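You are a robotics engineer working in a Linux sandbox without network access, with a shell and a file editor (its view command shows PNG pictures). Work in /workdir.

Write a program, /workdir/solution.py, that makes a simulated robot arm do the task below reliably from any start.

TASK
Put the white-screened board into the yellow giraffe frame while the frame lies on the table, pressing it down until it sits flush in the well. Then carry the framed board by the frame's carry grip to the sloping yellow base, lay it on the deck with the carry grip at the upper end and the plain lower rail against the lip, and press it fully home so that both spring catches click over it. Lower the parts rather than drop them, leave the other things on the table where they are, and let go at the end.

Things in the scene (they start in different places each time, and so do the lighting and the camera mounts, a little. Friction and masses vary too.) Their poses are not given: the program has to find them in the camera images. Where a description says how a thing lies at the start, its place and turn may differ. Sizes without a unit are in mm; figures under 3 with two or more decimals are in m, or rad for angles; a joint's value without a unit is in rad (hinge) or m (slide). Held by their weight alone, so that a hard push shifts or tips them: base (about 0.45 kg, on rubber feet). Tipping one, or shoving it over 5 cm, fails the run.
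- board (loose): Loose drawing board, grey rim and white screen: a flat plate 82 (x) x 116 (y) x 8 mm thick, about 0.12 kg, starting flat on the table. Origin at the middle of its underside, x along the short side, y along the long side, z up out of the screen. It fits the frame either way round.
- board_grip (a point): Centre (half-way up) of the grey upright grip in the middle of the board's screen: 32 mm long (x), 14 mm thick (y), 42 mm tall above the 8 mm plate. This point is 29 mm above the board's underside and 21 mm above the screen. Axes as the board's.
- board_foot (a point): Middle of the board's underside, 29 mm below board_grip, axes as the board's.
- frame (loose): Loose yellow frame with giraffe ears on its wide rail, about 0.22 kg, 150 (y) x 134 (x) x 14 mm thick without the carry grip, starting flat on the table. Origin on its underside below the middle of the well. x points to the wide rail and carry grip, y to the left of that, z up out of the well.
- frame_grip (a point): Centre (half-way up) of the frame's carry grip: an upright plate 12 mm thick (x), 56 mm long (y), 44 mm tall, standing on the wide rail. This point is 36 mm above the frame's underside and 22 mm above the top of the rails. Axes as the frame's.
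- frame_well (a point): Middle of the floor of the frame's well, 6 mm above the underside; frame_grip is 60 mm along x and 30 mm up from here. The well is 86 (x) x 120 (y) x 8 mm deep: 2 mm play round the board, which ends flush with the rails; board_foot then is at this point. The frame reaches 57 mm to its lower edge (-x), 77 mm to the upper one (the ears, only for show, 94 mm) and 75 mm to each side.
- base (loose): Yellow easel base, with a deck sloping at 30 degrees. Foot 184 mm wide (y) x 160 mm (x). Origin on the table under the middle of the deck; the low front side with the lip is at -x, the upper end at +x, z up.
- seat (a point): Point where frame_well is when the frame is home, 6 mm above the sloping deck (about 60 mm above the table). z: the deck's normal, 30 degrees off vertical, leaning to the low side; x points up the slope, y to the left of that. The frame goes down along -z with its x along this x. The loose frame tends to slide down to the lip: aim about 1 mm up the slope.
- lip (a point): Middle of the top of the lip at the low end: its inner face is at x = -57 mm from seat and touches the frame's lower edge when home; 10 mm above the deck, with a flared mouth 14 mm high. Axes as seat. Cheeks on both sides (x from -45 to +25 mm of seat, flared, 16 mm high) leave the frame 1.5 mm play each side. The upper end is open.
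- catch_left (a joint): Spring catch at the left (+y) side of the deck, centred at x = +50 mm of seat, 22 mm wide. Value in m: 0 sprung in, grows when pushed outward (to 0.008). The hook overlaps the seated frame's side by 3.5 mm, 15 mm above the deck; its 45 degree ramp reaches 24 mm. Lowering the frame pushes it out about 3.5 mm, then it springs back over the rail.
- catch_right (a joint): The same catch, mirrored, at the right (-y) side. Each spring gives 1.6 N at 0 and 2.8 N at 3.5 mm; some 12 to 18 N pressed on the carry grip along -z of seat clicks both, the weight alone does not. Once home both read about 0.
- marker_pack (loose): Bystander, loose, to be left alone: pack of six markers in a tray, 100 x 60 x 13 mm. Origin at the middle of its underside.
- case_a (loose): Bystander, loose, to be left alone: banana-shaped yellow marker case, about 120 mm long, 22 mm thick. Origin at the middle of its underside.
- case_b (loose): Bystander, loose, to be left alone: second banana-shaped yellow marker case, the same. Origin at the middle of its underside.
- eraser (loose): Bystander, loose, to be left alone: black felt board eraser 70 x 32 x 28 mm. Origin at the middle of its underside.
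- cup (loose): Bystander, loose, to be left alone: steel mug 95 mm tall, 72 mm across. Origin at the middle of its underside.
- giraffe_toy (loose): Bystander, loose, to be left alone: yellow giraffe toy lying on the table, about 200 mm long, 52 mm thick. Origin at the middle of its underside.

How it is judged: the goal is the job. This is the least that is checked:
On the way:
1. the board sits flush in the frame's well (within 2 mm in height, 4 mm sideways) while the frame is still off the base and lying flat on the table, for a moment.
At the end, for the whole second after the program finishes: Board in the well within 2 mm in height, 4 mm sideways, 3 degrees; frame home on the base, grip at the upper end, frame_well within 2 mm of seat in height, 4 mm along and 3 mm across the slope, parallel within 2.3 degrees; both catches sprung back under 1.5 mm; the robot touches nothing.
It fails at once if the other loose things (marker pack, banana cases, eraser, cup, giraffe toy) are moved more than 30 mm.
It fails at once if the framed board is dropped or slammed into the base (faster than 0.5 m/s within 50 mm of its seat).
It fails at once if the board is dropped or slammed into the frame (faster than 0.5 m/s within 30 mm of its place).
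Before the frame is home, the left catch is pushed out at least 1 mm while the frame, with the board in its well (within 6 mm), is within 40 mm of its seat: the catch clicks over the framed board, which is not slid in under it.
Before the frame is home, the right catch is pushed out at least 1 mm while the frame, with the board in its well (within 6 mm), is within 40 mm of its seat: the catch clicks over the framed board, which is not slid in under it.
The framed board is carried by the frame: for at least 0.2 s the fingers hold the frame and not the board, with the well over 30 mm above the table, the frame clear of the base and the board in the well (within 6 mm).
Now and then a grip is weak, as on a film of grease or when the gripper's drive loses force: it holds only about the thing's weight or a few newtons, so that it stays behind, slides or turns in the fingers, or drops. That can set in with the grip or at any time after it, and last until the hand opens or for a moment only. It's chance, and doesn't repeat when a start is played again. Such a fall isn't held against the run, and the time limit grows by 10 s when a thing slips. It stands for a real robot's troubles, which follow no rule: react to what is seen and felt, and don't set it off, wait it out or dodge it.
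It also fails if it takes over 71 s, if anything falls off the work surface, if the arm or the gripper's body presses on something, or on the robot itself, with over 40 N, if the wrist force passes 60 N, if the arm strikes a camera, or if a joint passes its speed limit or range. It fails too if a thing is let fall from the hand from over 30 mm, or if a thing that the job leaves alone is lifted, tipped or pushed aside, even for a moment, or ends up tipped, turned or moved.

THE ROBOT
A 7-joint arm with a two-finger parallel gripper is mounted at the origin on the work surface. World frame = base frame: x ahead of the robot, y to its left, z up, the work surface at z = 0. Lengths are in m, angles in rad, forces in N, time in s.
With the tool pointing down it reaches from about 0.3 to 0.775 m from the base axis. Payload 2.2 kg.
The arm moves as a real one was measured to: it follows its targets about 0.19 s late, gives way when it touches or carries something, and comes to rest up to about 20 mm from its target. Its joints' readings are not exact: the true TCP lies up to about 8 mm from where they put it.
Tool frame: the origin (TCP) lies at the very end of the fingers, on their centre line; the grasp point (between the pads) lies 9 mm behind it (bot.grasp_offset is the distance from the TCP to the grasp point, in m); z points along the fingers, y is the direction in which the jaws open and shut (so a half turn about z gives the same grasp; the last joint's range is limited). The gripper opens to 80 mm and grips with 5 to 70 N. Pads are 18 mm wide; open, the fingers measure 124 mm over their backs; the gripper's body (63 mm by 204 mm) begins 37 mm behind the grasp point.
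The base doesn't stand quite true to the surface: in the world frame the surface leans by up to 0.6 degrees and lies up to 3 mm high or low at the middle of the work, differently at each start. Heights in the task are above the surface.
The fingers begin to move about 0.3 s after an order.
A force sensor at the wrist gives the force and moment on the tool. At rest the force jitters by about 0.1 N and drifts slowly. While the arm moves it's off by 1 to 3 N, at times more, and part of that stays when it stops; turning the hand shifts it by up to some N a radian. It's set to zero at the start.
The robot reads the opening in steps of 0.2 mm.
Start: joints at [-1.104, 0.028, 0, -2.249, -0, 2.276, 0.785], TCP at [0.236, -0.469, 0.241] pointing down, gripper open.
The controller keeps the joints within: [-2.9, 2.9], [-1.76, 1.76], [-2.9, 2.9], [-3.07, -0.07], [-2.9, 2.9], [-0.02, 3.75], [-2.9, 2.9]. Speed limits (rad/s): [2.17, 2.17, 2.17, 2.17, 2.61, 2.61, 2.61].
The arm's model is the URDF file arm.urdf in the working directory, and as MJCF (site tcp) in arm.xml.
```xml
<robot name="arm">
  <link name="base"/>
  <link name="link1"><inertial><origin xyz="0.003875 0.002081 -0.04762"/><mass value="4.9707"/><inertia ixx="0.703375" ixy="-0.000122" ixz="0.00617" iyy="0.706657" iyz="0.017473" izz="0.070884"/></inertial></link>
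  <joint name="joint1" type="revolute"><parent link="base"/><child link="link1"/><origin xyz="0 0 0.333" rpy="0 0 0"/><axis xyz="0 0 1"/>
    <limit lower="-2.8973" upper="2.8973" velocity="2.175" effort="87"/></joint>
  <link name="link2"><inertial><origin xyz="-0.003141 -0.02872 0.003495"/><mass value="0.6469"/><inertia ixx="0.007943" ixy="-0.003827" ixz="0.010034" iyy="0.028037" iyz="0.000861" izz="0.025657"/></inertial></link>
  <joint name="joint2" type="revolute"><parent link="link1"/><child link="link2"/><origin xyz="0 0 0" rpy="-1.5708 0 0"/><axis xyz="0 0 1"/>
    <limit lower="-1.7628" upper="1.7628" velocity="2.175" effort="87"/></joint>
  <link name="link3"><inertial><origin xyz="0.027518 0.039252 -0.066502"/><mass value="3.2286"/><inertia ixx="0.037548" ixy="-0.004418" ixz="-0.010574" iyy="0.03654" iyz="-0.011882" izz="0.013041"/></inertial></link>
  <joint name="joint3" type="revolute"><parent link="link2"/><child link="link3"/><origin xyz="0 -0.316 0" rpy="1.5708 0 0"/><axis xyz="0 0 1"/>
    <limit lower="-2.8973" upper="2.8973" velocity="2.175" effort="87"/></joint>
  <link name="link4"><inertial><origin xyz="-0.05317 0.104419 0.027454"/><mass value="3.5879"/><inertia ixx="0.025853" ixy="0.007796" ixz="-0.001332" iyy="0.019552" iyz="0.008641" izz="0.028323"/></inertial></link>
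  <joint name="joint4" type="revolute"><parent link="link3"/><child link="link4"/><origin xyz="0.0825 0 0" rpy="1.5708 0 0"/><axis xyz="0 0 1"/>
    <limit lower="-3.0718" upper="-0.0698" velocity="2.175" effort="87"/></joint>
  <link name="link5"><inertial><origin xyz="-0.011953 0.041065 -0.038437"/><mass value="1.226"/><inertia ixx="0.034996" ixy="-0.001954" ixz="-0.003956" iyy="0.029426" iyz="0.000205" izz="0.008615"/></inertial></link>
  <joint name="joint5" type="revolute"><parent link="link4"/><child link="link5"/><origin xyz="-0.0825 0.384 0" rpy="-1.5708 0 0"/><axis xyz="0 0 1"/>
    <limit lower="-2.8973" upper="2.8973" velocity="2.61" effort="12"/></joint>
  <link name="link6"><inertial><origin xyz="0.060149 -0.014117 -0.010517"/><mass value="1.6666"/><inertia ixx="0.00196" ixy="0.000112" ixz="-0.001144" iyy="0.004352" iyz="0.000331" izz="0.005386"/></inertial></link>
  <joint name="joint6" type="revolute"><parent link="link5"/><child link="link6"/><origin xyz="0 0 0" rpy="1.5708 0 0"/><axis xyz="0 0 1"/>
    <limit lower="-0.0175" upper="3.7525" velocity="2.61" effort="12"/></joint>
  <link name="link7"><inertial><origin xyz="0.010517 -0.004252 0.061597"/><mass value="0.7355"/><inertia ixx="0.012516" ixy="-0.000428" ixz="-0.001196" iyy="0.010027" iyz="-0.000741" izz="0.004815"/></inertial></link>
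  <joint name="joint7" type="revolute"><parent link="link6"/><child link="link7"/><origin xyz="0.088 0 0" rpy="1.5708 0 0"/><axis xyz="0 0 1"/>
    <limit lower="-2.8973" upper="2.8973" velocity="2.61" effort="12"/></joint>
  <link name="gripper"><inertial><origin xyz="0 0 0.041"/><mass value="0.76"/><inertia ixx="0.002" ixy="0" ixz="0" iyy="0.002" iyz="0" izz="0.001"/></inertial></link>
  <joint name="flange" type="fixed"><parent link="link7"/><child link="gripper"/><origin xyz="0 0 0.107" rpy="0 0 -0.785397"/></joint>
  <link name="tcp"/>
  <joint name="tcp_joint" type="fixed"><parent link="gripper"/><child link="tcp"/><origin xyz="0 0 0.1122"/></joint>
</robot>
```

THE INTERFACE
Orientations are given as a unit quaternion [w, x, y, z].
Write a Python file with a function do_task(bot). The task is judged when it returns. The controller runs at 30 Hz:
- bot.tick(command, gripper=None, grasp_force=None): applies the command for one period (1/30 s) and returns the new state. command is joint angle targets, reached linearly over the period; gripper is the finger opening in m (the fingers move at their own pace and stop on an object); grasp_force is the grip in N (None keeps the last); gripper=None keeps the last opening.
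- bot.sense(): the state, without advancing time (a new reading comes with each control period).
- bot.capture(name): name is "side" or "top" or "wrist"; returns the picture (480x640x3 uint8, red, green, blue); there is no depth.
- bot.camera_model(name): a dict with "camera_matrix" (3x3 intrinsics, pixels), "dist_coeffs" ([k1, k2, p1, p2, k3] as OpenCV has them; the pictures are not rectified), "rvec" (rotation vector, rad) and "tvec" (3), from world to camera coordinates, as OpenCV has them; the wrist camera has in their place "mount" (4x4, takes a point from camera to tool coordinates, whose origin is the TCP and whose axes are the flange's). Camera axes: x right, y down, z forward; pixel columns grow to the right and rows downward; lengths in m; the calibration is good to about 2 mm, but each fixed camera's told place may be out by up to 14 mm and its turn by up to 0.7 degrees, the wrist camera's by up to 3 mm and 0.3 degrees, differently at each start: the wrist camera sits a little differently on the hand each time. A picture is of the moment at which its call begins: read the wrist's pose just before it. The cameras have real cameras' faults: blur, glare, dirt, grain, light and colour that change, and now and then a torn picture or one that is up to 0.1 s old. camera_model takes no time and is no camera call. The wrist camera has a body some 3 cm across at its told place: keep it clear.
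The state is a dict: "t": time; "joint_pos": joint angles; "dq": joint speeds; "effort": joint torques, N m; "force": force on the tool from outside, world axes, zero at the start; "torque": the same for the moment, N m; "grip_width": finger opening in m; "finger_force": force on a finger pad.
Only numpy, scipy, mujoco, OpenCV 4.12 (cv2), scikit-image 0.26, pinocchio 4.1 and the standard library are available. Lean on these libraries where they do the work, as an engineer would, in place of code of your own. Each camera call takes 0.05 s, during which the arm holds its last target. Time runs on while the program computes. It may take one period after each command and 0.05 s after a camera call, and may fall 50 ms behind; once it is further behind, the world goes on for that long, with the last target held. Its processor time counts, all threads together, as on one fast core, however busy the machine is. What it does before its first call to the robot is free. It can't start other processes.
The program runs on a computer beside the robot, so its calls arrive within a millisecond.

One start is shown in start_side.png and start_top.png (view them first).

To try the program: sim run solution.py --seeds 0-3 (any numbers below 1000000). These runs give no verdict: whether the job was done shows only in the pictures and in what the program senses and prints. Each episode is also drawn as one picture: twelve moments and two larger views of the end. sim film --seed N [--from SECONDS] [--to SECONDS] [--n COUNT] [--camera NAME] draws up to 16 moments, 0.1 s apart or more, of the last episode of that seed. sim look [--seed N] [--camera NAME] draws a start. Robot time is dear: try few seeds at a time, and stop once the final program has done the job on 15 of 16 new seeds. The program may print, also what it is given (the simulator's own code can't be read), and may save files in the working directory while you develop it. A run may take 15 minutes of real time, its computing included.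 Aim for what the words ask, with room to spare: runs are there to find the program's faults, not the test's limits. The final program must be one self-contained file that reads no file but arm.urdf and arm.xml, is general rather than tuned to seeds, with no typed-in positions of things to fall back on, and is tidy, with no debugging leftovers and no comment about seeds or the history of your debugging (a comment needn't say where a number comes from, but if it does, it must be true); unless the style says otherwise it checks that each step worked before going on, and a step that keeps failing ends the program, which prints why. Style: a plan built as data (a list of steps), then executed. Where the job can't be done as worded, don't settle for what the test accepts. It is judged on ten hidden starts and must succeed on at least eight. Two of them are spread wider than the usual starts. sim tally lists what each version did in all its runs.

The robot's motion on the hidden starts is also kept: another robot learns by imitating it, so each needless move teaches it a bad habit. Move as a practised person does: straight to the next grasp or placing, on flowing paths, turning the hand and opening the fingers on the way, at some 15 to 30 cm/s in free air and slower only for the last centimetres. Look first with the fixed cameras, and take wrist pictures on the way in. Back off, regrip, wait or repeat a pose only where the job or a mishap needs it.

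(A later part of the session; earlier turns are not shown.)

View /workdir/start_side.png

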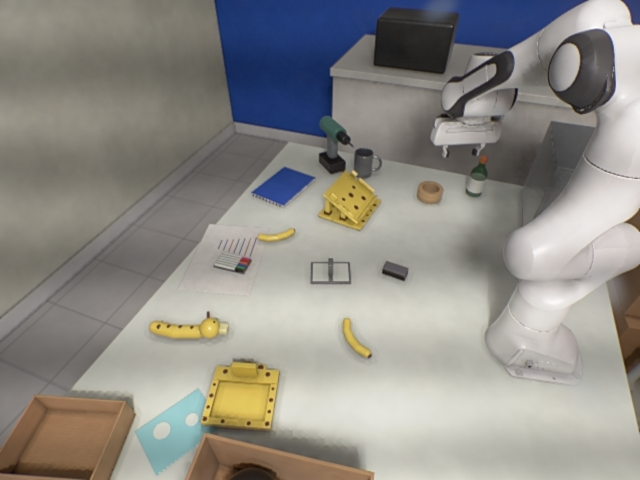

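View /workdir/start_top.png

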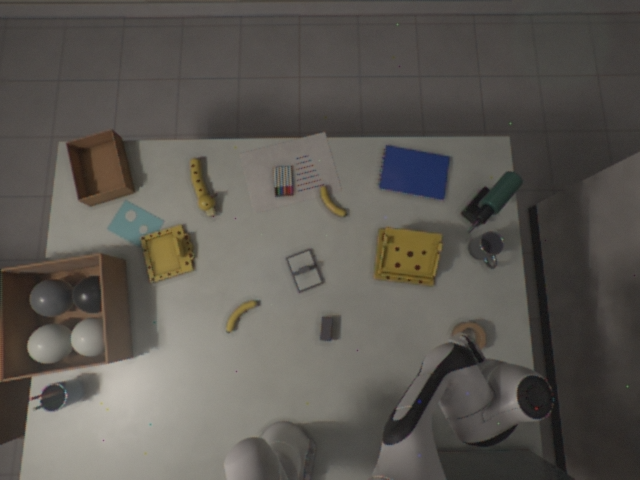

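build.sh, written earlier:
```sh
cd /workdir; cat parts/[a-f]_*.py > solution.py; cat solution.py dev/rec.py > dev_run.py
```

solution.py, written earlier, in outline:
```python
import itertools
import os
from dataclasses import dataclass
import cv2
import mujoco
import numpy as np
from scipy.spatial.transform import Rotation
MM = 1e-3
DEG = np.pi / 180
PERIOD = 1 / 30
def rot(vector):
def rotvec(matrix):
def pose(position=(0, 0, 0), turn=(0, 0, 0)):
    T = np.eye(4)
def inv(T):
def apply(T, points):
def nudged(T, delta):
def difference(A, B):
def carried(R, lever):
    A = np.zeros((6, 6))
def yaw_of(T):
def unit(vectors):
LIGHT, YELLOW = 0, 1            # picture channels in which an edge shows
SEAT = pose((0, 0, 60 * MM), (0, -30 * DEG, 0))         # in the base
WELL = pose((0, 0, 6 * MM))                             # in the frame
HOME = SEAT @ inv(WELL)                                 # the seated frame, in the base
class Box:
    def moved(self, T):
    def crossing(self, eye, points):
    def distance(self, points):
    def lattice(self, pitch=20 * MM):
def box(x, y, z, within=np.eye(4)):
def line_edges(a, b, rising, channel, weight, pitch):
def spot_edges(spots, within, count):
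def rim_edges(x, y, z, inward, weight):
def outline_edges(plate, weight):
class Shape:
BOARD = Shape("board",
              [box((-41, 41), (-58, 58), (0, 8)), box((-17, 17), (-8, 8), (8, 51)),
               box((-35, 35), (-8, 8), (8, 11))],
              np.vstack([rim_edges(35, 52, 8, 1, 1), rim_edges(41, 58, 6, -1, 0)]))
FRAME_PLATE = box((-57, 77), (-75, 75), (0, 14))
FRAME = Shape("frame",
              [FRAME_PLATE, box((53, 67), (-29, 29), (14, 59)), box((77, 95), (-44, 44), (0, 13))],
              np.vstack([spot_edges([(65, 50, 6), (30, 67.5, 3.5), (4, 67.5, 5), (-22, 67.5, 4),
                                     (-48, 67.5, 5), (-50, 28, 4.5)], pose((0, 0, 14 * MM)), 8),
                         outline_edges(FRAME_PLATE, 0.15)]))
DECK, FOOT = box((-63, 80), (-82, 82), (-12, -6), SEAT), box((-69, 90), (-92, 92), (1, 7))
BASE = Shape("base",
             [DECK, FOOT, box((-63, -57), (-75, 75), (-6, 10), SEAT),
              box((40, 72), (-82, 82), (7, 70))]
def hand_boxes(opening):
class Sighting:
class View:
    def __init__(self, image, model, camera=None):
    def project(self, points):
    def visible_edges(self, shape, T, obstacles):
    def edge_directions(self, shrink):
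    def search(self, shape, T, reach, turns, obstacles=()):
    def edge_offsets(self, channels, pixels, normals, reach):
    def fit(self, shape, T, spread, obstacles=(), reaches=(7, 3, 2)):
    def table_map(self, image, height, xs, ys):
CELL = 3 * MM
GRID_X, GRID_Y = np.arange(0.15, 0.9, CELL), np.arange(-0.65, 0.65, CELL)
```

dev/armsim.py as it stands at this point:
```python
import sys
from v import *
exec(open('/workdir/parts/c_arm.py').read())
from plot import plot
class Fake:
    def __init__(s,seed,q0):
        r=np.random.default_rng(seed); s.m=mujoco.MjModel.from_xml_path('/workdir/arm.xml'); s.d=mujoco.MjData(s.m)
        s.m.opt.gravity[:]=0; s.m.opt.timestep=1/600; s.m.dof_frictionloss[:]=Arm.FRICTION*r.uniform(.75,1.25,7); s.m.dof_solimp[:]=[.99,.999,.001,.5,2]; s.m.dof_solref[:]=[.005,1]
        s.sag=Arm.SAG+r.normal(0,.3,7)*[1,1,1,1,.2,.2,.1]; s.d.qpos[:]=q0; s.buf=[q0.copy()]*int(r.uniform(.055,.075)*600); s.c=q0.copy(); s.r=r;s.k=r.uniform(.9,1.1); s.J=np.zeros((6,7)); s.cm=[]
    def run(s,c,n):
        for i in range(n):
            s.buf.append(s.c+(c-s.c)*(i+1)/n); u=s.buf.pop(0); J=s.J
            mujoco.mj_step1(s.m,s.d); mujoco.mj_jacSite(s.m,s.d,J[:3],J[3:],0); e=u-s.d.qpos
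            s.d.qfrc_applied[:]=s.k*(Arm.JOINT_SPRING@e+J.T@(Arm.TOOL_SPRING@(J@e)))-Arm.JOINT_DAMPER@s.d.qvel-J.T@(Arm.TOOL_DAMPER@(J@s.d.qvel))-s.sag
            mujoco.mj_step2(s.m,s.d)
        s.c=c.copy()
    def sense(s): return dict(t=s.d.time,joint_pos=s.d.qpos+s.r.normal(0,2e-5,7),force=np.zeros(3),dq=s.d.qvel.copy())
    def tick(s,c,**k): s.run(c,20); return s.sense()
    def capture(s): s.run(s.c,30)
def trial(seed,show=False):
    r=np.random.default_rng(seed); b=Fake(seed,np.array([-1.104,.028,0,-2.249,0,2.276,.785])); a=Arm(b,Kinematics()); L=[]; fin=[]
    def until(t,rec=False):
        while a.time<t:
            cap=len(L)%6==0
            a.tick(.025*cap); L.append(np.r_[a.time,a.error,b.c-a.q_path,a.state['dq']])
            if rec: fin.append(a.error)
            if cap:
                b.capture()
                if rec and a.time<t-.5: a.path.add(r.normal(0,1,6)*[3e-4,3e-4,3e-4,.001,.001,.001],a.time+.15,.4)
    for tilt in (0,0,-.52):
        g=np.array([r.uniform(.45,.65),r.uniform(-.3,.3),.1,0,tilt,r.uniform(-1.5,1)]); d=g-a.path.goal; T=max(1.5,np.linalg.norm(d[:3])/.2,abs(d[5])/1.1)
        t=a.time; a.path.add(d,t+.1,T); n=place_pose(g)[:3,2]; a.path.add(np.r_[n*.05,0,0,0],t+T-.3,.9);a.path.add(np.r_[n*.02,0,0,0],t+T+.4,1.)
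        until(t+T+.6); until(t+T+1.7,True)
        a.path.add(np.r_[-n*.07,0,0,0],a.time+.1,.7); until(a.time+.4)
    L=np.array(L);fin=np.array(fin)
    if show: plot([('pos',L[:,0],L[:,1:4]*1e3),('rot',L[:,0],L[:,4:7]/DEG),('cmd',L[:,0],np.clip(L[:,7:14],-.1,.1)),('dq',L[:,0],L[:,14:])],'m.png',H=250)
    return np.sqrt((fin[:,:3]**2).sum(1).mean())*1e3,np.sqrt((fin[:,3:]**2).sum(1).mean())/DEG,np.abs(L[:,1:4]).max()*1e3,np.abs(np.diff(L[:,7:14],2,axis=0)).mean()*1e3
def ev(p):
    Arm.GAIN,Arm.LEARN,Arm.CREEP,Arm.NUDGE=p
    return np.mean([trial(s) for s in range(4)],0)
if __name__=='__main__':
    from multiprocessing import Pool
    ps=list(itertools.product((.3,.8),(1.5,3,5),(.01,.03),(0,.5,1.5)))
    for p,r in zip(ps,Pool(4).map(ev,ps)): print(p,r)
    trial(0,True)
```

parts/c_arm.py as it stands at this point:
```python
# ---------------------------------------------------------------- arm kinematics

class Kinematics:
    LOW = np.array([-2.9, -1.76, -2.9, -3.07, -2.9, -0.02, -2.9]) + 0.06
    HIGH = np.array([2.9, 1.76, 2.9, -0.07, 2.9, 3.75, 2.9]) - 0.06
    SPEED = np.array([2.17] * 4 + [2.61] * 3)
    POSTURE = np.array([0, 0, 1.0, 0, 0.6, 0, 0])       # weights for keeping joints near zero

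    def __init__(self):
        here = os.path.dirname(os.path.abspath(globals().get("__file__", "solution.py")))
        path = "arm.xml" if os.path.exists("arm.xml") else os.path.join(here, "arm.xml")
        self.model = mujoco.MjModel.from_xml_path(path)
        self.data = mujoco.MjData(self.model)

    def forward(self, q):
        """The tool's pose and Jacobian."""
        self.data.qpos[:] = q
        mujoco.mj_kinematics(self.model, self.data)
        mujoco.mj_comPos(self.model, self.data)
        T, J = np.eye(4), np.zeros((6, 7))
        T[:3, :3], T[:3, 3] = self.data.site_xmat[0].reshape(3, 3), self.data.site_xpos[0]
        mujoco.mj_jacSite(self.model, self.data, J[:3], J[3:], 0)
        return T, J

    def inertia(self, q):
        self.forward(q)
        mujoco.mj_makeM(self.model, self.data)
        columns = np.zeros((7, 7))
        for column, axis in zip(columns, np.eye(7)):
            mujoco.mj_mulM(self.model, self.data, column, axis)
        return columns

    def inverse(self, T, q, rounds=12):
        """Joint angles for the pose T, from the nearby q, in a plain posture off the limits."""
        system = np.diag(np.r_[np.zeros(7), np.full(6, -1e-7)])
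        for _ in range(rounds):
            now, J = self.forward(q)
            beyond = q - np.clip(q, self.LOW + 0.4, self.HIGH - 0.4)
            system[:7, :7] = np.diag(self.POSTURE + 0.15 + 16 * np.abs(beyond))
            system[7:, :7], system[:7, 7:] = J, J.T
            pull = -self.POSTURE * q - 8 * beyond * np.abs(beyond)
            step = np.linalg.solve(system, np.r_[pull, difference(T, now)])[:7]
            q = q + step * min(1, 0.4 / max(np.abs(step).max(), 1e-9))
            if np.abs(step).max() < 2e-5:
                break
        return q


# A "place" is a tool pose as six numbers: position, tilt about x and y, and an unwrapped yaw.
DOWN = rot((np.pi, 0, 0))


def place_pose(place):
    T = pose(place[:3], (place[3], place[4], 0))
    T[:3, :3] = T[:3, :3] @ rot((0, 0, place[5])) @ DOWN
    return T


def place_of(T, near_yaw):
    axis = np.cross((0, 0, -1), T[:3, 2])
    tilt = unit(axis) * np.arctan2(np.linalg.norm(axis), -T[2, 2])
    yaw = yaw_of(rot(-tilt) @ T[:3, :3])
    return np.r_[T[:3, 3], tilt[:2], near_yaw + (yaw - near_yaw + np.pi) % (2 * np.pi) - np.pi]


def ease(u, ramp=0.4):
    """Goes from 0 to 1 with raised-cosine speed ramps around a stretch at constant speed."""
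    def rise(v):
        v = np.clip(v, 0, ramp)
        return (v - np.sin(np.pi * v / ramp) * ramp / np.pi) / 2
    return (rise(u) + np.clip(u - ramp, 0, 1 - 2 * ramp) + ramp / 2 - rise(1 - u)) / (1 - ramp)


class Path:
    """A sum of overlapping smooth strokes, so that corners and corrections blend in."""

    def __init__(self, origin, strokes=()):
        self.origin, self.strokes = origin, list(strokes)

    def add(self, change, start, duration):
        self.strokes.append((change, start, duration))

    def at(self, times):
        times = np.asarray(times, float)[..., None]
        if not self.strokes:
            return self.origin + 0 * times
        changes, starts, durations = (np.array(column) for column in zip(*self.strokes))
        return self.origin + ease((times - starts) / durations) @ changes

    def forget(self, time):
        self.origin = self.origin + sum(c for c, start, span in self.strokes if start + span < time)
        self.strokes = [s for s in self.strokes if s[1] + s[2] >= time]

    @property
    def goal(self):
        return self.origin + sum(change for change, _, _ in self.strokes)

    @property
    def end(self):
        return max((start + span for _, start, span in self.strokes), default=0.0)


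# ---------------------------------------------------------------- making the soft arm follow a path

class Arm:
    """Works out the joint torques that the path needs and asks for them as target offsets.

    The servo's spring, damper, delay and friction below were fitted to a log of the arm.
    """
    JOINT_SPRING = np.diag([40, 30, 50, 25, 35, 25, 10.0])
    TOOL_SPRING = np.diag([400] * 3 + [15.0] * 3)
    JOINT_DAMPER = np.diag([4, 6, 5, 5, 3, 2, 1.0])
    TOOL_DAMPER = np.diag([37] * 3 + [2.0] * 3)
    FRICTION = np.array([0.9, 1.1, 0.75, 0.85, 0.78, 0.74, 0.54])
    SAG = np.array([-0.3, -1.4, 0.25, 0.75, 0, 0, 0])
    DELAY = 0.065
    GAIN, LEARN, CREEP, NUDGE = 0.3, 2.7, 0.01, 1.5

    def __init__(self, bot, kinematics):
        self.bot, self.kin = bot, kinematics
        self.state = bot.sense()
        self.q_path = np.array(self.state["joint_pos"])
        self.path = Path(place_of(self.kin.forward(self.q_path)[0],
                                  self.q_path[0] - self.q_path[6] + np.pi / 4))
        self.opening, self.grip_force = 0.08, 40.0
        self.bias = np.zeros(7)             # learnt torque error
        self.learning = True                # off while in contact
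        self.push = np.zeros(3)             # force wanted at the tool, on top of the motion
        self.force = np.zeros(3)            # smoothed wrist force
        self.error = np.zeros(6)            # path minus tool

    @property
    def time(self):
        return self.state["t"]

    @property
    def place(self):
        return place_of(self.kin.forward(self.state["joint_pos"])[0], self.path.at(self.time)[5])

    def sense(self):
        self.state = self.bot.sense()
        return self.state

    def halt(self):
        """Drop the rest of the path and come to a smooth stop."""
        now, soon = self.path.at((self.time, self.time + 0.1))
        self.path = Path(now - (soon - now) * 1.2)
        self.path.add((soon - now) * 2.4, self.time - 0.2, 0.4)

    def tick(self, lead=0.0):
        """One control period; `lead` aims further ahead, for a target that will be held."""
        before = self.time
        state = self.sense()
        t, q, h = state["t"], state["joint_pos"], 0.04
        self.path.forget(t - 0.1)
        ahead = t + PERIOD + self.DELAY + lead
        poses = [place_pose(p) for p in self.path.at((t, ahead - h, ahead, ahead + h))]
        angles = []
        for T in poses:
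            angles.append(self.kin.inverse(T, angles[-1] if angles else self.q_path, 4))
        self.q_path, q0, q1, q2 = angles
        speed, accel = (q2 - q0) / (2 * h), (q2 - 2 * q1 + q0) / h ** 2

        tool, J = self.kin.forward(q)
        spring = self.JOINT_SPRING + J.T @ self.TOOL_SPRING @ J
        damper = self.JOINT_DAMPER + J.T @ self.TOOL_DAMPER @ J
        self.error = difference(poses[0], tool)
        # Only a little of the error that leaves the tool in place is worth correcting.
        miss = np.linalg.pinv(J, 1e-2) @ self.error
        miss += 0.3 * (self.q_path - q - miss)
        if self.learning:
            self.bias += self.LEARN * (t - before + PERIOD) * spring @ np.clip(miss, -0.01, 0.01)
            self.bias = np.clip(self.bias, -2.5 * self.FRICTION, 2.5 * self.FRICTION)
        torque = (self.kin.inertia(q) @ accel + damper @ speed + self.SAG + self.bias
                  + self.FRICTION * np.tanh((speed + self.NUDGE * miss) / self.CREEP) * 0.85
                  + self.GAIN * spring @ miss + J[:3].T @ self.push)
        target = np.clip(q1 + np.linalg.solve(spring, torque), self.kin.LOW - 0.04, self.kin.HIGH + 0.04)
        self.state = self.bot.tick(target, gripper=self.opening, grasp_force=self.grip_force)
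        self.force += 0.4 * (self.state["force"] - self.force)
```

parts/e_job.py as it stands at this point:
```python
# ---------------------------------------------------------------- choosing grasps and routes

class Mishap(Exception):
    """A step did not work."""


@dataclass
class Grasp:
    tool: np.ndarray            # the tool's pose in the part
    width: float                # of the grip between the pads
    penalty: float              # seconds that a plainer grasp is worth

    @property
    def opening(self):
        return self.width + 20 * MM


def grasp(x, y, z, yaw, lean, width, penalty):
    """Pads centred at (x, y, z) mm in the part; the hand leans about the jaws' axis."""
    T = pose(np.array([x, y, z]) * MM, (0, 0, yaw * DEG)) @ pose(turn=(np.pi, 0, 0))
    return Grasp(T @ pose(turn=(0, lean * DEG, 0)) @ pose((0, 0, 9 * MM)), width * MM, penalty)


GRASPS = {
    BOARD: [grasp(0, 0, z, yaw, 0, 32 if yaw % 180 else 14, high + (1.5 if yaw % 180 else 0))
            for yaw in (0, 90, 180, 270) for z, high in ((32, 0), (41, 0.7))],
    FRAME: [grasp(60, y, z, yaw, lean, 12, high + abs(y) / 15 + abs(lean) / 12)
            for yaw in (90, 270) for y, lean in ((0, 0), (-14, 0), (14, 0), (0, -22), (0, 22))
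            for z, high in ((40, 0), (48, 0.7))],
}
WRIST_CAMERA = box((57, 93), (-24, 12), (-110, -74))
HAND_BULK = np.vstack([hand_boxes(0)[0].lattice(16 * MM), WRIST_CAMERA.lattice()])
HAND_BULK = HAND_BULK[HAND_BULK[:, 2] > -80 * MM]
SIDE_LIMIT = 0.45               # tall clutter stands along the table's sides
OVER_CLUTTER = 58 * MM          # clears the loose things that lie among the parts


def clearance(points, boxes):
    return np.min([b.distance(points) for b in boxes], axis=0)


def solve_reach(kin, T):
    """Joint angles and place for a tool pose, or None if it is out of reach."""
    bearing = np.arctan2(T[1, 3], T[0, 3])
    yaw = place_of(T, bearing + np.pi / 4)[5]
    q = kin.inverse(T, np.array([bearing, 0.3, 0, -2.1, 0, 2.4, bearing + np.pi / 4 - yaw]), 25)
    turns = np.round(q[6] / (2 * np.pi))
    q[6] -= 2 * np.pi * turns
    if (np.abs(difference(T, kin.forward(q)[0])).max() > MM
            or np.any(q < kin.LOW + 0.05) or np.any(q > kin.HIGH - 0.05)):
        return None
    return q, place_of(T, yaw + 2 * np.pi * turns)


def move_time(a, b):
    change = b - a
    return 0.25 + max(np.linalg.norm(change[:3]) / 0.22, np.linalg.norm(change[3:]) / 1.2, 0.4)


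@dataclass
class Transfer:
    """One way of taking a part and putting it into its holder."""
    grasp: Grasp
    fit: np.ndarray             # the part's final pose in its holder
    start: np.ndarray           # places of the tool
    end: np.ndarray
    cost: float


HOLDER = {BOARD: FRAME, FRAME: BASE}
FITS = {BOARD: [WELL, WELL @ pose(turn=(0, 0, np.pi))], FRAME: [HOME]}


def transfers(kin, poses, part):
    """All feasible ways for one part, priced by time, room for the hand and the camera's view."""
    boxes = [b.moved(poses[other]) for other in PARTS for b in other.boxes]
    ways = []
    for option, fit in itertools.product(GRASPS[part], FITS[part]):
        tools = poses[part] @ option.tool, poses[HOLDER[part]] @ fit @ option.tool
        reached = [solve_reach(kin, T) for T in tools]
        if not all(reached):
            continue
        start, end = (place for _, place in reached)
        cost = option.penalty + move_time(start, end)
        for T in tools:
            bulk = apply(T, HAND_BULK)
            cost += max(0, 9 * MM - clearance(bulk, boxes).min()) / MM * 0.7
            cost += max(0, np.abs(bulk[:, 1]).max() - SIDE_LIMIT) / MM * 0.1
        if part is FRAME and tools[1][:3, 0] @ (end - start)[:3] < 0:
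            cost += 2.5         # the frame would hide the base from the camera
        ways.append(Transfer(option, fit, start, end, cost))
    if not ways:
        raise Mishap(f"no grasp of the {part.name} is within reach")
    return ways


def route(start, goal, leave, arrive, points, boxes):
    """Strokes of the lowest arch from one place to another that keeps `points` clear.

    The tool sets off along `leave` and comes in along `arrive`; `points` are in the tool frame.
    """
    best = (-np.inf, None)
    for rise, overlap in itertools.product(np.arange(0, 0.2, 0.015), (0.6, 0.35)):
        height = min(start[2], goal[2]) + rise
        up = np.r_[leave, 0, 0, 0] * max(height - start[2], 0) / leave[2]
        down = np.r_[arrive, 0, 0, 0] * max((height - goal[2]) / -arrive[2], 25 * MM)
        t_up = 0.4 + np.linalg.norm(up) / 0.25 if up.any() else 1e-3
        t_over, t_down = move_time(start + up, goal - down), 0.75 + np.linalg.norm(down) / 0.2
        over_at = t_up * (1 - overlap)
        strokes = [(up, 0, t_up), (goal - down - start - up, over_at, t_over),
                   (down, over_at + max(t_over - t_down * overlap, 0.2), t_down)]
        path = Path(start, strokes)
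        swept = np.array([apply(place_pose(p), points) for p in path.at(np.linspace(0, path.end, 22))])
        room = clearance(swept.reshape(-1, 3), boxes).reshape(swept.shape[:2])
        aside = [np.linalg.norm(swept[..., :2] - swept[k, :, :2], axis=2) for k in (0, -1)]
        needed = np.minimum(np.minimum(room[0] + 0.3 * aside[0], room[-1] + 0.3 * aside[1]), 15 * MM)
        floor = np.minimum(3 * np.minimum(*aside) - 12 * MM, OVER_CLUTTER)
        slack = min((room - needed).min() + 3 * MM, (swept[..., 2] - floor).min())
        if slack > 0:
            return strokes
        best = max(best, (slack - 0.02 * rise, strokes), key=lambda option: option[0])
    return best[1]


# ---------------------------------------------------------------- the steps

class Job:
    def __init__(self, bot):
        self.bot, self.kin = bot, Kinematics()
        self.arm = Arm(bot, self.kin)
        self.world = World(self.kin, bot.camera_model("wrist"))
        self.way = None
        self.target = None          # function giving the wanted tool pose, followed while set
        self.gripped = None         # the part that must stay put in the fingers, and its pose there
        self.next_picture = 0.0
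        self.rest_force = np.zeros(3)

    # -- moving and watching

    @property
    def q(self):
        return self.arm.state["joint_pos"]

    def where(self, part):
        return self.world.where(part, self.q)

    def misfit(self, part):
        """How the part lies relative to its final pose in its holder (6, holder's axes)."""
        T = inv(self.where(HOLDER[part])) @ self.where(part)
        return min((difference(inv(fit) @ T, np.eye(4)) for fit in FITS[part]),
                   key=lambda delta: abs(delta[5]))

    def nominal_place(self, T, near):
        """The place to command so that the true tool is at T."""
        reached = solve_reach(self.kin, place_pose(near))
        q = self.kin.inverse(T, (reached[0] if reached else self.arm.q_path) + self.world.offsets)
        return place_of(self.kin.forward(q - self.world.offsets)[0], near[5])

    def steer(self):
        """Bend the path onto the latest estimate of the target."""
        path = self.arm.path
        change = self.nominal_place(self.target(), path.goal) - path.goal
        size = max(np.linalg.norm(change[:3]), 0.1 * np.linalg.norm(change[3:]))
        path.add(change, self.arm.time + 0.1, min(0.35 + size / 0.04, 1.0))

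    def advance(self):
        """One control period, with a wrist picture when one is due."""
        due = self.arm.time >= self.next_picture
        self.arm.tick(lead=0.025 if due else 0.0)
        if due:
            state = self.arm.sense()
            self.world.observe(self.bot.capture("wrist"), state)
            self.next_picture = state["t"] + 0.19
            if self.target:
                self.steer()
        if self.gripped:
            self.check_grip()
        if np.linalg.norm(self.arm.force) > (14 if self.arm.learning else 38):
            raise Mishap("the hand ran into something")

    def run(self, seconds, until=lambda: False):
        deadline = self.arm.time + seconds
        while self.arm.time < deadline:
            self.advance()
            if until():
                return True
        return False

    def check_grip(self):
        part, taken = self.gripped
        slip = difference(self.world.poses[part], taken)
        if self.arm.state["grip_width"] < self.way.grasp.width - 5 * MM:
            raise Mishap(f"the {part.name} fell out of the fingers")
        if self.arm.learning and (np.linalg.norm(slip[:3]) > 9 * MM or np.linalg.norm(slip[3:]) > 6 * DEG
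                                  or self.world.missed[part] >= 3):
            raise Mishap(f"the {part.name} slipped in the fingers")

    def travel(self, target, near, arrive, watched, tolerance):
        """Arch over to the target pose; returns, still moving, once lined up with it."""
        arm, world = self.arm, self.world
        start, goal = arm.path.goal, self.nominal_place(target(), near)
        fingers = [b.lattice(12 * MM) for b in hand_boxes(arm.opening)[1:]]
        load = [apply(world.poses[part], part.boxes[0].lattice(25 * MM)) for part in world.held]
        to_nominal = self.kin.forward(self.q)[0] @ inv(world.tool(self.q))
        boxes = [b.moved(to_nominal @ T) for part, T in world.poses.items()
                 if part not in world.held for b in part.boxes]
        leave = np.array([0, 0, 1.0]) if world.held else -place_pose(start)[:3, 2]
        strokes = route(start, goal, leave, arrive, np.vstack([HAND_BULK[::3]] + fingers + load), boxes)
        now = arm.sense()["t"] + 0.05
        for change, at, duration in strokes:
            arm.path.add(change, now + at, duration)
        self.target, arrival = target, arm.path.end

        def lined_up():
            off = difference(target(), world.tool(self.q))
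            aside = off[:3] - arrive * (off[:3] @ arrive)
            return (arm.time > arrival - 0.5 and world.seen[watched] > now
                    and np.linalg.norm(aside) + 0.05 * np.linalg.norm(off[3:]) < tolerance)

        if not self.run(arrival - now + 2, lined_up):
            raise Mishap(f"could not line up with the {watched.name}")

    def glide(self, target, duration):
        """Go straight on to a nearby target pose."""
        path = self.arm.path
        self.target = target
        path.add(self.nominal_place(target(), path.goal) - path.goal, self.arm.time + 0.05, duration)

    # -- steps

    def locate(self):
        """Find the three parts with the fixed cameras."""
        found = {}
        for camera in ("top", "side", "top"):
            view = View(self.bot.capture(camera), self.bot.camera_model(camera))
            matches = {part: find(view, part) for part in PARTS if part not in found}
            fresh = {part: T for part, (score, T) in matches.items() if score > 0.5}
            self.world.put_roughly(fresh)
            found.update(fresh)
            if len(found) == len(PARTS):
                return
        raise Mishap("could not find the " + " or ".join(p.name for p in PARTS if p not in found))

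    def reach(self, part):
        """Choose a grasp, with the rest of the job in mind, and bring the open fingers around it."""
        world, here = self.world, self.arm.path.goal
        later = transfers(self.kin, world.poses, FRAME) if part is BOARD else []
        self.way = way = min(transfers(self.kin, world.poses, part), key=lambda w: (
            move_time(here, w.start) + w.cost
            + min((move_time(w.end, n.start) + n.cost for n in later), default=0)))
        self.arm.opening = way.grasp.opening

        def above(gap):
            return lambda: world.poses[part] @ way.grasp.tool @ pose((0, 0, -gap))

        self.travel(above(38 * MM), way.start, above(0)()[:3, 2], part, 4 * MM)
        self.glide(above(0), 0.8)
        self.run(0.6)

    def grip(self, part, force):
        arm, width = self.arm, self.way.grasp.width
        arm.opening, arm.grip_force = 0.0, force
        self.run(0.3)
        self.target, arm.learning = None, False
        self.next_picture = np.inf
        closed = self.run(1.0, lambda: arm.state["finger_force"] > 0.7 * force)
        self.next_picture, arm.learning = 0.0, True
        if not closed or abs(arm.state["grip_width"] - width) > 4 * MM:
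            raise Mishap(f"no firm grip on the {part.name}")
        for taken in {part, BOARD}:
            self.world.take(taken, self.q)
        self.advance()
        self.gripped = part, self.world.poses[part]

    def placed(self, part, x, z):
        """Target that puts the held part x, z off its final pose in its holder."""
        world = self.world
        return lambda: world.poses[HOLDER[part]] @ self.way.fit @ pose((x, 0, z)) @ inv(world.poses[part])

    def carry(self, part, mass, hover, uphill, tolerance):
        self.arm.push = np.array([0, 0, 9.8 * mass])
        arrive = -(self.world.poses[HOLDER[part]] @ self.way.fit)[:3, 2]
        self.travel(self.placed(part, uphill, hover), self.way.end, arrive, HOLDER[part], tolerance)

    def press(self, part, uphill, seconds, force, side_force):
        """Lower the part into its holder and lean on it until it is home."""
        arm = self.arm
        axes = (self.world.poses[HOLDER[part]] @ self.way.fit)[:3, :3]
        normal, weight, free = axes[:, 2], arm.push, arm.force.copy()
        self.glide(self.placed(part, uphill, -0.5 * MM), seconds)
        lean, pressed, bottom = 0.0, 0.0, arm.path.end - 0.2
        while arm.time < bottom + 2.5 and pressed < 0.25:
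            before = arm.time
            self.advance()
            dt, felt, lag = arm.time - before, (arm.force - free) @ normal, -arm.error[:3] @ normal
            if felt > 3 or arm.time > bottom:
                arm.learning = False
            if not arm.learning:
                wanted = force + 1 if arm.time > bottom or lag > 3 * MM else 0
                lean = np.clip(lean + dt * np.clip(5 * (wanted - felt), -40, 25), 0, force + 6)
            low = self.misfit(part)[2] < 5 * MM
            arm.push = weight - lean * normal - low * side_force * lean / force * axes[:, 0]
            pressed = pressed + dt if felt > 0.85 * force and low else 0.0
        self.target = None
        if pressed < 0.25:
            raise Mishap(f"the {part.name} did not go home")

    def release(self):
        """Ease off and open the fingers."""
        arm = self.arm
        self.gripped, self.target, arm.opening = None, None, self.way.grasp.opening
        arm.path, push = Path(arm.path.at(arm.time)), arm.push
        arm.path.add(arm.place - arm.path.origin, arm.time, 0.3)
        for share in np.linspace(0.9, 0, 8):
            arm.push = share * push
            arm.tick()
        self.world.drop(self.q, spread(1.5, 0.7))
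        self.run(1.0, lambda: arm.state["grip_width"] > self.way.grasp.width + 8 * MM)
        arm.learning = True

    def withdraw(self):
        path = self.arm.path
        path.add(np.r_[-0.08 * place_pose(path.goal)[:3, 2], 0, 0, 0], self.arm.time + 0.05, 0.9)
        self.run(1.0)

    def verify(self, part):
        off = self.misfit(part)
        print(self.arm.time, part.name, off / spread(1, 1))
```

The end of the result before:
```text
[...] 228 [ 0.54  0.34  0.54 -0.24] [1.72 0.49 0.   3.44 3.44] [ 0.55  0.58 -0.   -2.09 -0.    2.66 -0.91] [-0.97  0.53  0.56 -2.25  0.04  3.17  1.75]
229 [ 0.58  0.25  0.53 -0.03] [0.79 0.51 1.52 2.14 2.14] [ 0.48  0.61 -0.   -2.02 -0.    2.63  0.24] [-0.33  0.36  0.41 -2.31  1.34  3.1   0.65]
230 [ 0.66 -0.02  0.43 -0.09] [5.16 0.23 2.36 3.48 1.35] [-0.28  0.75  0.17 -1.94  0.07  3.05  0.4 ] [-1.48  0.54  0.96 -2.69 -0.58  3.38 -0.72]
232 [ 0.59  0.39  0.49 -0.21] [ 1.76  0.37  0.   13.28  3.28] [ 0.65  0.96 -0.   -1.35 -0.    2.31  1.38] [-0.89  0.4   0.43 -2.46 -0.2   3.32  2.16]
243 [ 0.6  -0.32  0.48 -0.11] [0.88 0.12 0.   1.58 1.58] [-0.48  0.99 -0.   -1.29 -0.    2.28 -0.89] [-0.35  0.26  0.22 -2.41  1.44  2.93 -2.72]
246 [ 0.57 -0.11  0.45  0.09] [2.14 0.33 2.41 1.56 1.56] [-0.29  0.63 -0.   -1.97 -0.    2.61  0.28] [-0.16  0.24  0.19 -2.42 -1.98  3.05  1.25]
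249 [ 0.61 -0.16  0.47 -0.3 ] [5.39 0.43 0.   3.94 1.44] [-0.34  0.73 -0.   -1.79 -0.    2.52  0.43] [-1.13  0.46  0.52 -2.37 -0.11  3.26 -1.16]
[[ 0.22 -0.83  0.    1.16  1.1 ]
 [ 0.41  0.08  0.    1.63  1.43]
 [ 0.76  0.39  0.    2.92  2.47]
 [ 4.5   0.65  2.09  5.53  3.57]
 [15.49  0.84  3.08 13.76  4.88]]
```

```bash
cd /workdir; python - <<'E'
p='parts/c_arm.py';s=open(p).read()
a=s.index('    def inverse(');b=s.index('def ease(')
s=s[:a]+'''    def inverse(self, T, q, posture=0.0, damping=1e-7, rounds=10):
        """Joint angles for the pose T, near q; with `posture`, plain ones well off the limits."""
        system = np.diag(np.r_[np.zeros(7), np.full(6, -damping)])
        for _ in range(rounds):
            now, J = self.forward(q)
            beyond = q - np.clip(q, self.LOW + 0.3, self.HIGH - 0.3)
            system[:7, :7] = np.diag(posture * self.POSTURE + 0.3 + 16 * np.abs(beyond))
            system[7:, :7], system[:7, 7:] = J, J.T
            pull = -posture * (self.POSTURE * q + 8 * beyond * np.abs(beyond))
            step = np.linalg.solve(system, np.r_[pull, difference(T, now)])[:7]
            q = q + step * min(1, 0.3 / max(np.abs(step).max(), 1e-9))
            if np.abs(step).max() < 1e-4:
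                break
        return q

    def shifted(self, q, shift):
        """Joint angles that move the tool from q by `shift` without turning it."""
        return self.inverse(pose(shift) @ self.forward(q)[0], q, damping=2e-3, rounds=5)

    def reach(self, T):
        """Good joint angles for the pose T, or None if it is out of reach."""
        bearing = np.arctan2(T[1, 3], T[0, 3])
        wrist = (bearing + np.pi / 4 - yaw_of(T) + np.pi) % (2 * np.pi) - np.pi
        sideways = T[:2, 2] @ (-np.sin(bearing), np.cos(bearing))
        q = np.array([bearing - 1.5 * sideways, 0.5, 1.5 * sideways, -2.2, 0, 2.7, wrist])
        q = self.inverse(T, q, posture=1.0, rounds=14)
        if abs(q[6]) > np.pi:
            q[6] -= 2 * np.pi * np.sign(q[6])
            q = self.inverse(T, q, posture=1.0)
        q = self.inverse(T, q)
        exact = np.abs(difference(T, self.forward(q)[0])).max() < MM
        return q if exact and np.all((q > self.LOW + 0.06) & (q < self.HIGH - 0.06)) else None

    def move_time(self, a, b):
        """Seconds for a brisk stroke between two sets of joint angles."""
        points = np.array([self.forward(q)[0][:3, 3] for q in (a, (a + b) / 2, b)])
        length = np.linalg.norm(np.diff(points, axis=0), axis=1).sum()
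        return 0.25 + max(length / 0.215, np.max(np.abs(b - a) / self.SPEED) / 0.46, 0.4)


'''+s[b:]
s=s.replace("POSTURE = np.array([0, 0, 1.0, 0, 0.6, 0, 0])","POSTURE = np.array([0, 0, 0.5, 0, 1.2, 0, 0])")
s=s.replace('"""A sum of overlapping smooth strokes,','"""Joint angles as a sum of overlapping smooth strokes,').replace("strokes, so that corners and corrections blend in.","strokes: corners and corrections blend in.")
s=s.replace('''        self.q_path = np.array(self.state["joint_pos"])
        self.path = Path(place_of(self.kin.forward(self.q_path)[0],
                                  self.q_path[0] - self.q_path[6] + np.pi / 4))
''','''        self.path = Path(np.array(self.state["joint_pos"]))
''')
a=s.index('    @property\n    def place(');b=s.index('    def sense(')
s=s[:a]+s[b:]
a=s.index('        poses = [place_pose');b=s.index('        speed, accel')
s=s[:a]+'''        wanted, q0, q1, q2 = self.path.at((t, ahead - h, ahead, ahead + h))
'''+s[b:]
s=s.replace("tool, J = self.kin.forward(q)\n        spring","J = self.kin.forward(q)[1]\n        spring").replace("difference(poses[0], tool)","J @ (wanted - q)").replace("self.q_path - q - miss","wanted - q - miss")
open(p,'w').write(s)

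p='parts/e_job.py';s=open(p).read()
a=s.index('def solve_reach');b=s.index('@dataclass\nclass Transfer')
s=s[:a]+s[b:]
s=s.replace("# places of the tool","# joint angles")
s=s.replace('''        reached = [solve_reach(kin, T) for T in tools]
        if not all(reached):
            continue
        start, end = (place for _, place in reached)
        cost = option.penalty + move_time(start, end)
''','''        start, end = (kin.reach(T) for T in tools)
        if start is None or end is None:
            continue
        cost = option.penalty + kin.move_time(start, end)
''').replace("(end - start)[:3] < 0","(tools[1] - tools[0])[:3, 3] < 0")
a=s.index('def route(');b=s.index('        room = clearance(swept')
s=s[:a]+'''def route(kin, start, goal, leave, arrive, points, boxes):
    """Strokes of the lowest arch between two sets of joint angles that keeps `points` clear.

    The tool sets off along `leave` and comes in along `arrive`; `points` are in the tool frame.
    """
    z_start, z_goal = (kin.forward(q)[0][2, 3] for q in (start, goal))
    best = (-np.inf, None)
    for rise, overlap in itertools.product(np.arange(0.02, 0.2, 0.02), (0.6, 0.35)):
        height = min(z_start, z_goal) + rise
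        up = max(height - z_start, 0) / leave[2]
        down = max((height - z_goal) / -arrive[2], 20 * MM)
        first, last = kin.shifted(start, up * leave), kin.shifted(goal, -down * arrive)
        t_up, t_over, t_down = 0.4 + up / 0.25, kin.move_time(first, last), 0.7 + down / 0.2
        over_at = t_up * (1 - overlap) if up else 0.0
        strokes = [(first - start, 0, t_up), (last - first, over_at, t_over),
                   (goal - last, over_at + max(t_over - t_down * overlap, 0.2), t_down)]
        path = Path(start, strokes)
        swept = np.array([apply(kin.forward(q)[0], points) for q in path.at(np.linspace(0, path.end, 22))])
'''+s[b:]
a=s.index('    def nominal_place');b=s.index('    def advance')
s=s[:a]+'''    def angles_for(self, T, near):
        """The joint readings at which the true tool is at T."""
        return self.kin.inverse(T, near + self.world.offsets) - self.world.offsets

    def steer(self):
        """Bend the path onto the latest estimate of the target."""
        path = self.arm.path
        change = self.angles_for(self.target(), path.goal) - path.goal
        path.add(change, self.arm.time + 0.1, min(0.35 + np.abs(change).max() / 0.1, 1.0))

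'''+s[b:]
s=s.replace("self.nominal_place(","self.angles_for(")
s=s.replace('''        to_nominal = self.kin.forward(self.q)[0] @ inv(world.tool(self.q))
        boxes = [b.moved(to_nominal @ T) for part, T in world.poses.items()
                 if part not in world.held for b in part.boxes]
''','''        boxes = [b.moved(T) for part, T in world.poses.items() if part not in world.held
                 for b in part.boxes]
''').replace("-place_pose(start)[:3, 2]","-world.tool(start)[:3, 2]").replace("route(start, goal, leave, arrive, np","route(self.kin, start + world.offsets, goal + world.offsets, leave, arrive,\n                        np")
s=s.replace("            move_time(here","            self.kin.move_time(here").replace("min((move_time(","min((self.kin.move_time(").replace("arm.place - arm.path.origin","self.q - arm.path.origin")
s=s.replace("path.add(np.r_[-0.08 * place_pose(path.goal)[:3, 2], 0, 0, 0], self","path.add(self.kin.shifted(path.goal, -0.08 * self.world.tool(path.goal)[:3, 2]) - path.goal, self")
open(p,'w').write(s)
E
sh dev/build.sh; cat > dev/t_path.py <<'E'
import sys,pickle,time; sys.path.insert(0,'/workdir')
from solution import *
np.set_printoptions(precision=2,suppress=True,linewidth=170)
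kin=Kinematics();r=np.random.default_rng(0)
R=[]
for i in range(200):
    while True:
        xy=np.c_[r.uniform(.40,.68,3),r.uniform(-.39,.39,3)]
        if min(np.linalg.norm(xy[a]-xy[b]) for a,b in((0,1),(0,2),(1,2)))>.19 and np.hypot(*xy.T).max()<.72: break
    P={p:pose((*xy[k],0),(0,0,r.uniform(-1,1)*(.45 if p is BASE else np.pi))) for k,p in enumerate(PARTS)}
    t0=time.process_time()
    try: w=min(transfers(kin,P,FRAME),key=lambda w:w.cost)
    except Mishap as e: print(e,xy[1:].ravel());continue
    t1=time.process_time()
    T=P[BASE]@HOME@w.grasp.tool; n=(P[BASE]@HOME)[:3,2]; hov=kin.inverse(pose(n*.032)@T,w.end)
    pts=np.vstack([HAND_BULK[::3]]+[b.lattice(.012) for b in hand_boxes(.012)[1:]]+[apply(inv(w.grasp.tool),FRAME_PLATE.lattice(.025))])
    path=Path(w.start,route(kin,w.start,hov,np.array([0,0,1.]),-n,pts,[b.moved(P[BASE]) for b in BASE.boxes]));t2=time.process_time()
    Q=path.at(np.arange(0,path.end,1/30));Ts=np.array([kin.forward(q)[0] for q in Q])
    sp=(np.abs(np.diff(Q,axis=0))*30/kin.SPEED).max();lim=np.minimum(Q-kin.LOW,kin.HIGH-Q).min()
    tilt=np.arccos((Ts@inv(w.grasp.tool))[:,2,2].min())/DEG
    dev=np.abs(difference(kin.forward((hov+w.end)/2)[0],pose(n*.016)@T))[:3].max()*1e3
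    R.append((sp,lim,np.linalg.svd(kin.forward(w.end)[1])[1][-1],abs(w.end[4]),w.cost,path.end,tilt,dev,Ts[:,2,3].max(),np.linalg.norm(np.diff(Ts[:,:3,3],axis=0),axis=1).max()*30,t1-t0,t2-t1))
    if sp>.85 or lim<0 or R[-1][2]<.04 or tilt>36: print(i,xy[1:].ravel(),np.array(R[-1]),w.end)
print('speed lim sv q5 cost T tilt dev zmax vmax cpu cpu');print(np.percentile(R,(0,10,50,90,100),axis=0))
E
OMP_NUM_THREADS=1 python dev/t_path.py | tail -30
```

```text
23 [ 0.59  0.23  0.46 -0.13] [ 0.86  0.29  0.09  0.12  2.37  3.73 30.31  1.62  0.2   0.31  0.05  0.1 ] [-0.83  0.32  0.5  -2.63 -0.12  3.41  2.11]
37 [ 0.56 -0.37  0.42 -0.23] [ 0.87  0.3   0.1   0.11  1.43  2.73 31.73  1.24  0.22  0.35  0.05  0.1 ] [-0.87  0.29  0.33 -2.65 -0.11  3.44 -0.92]
56 [ 0.41 -0.3   0.46  0.38] [ 0.87  0.3   0.15  0.06  5.91  4.56 30.63  0.35  0.19  0.36  0.04  0.09] [ 0.96  0.51 -0.28 -2.31  0.06  3.43 -0.01]
112 [0.67 0.04 0.44 0.03] [ 0.85  0.2   0.08  0.17  1.98  2.53 35.45  1.85  0.22  0.43  0.05  0.1 ] [-0.36  0.24  0.36 -2.76 -0.17  3.49 -0.89]
194 [ 0.65 -0.23  0.58  0.33] [ 0.7   0.1   0.17  0.08  4.93  3.66 38.05  0.63  0.2   0.32  0.04  0.13] [ 1.24  0.81 -0.75 -1.92 -0.08  2.94 -0.27]
speed lim sv q5 cost T tilt dev zmax vmax cpu cpu
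[[ 0.19  0.01  0.06  0.    1.22  1.66 30.    0.23  0.15  0.19  0.03  0.04]
 [ 0.37  0.14  0.09  0.    1.64  2.23 30.    0.29  0.15  0.24  0.04  0.05]
 [ 0.66  0.43  0.14  0.04  2.86  3.33 30.21  0.57  0.18  0.31  0.05  0.09]
 [ 0.71  0.67  0.17  0.14  5.51  4.47 31.    1.34  0.21  0.35  0.05  0.12]
 [ 0.87  0.88  0.19  0.42 13.56  4.96 38.05  4.05  0.22  0.5   0.06  0.13]]
```

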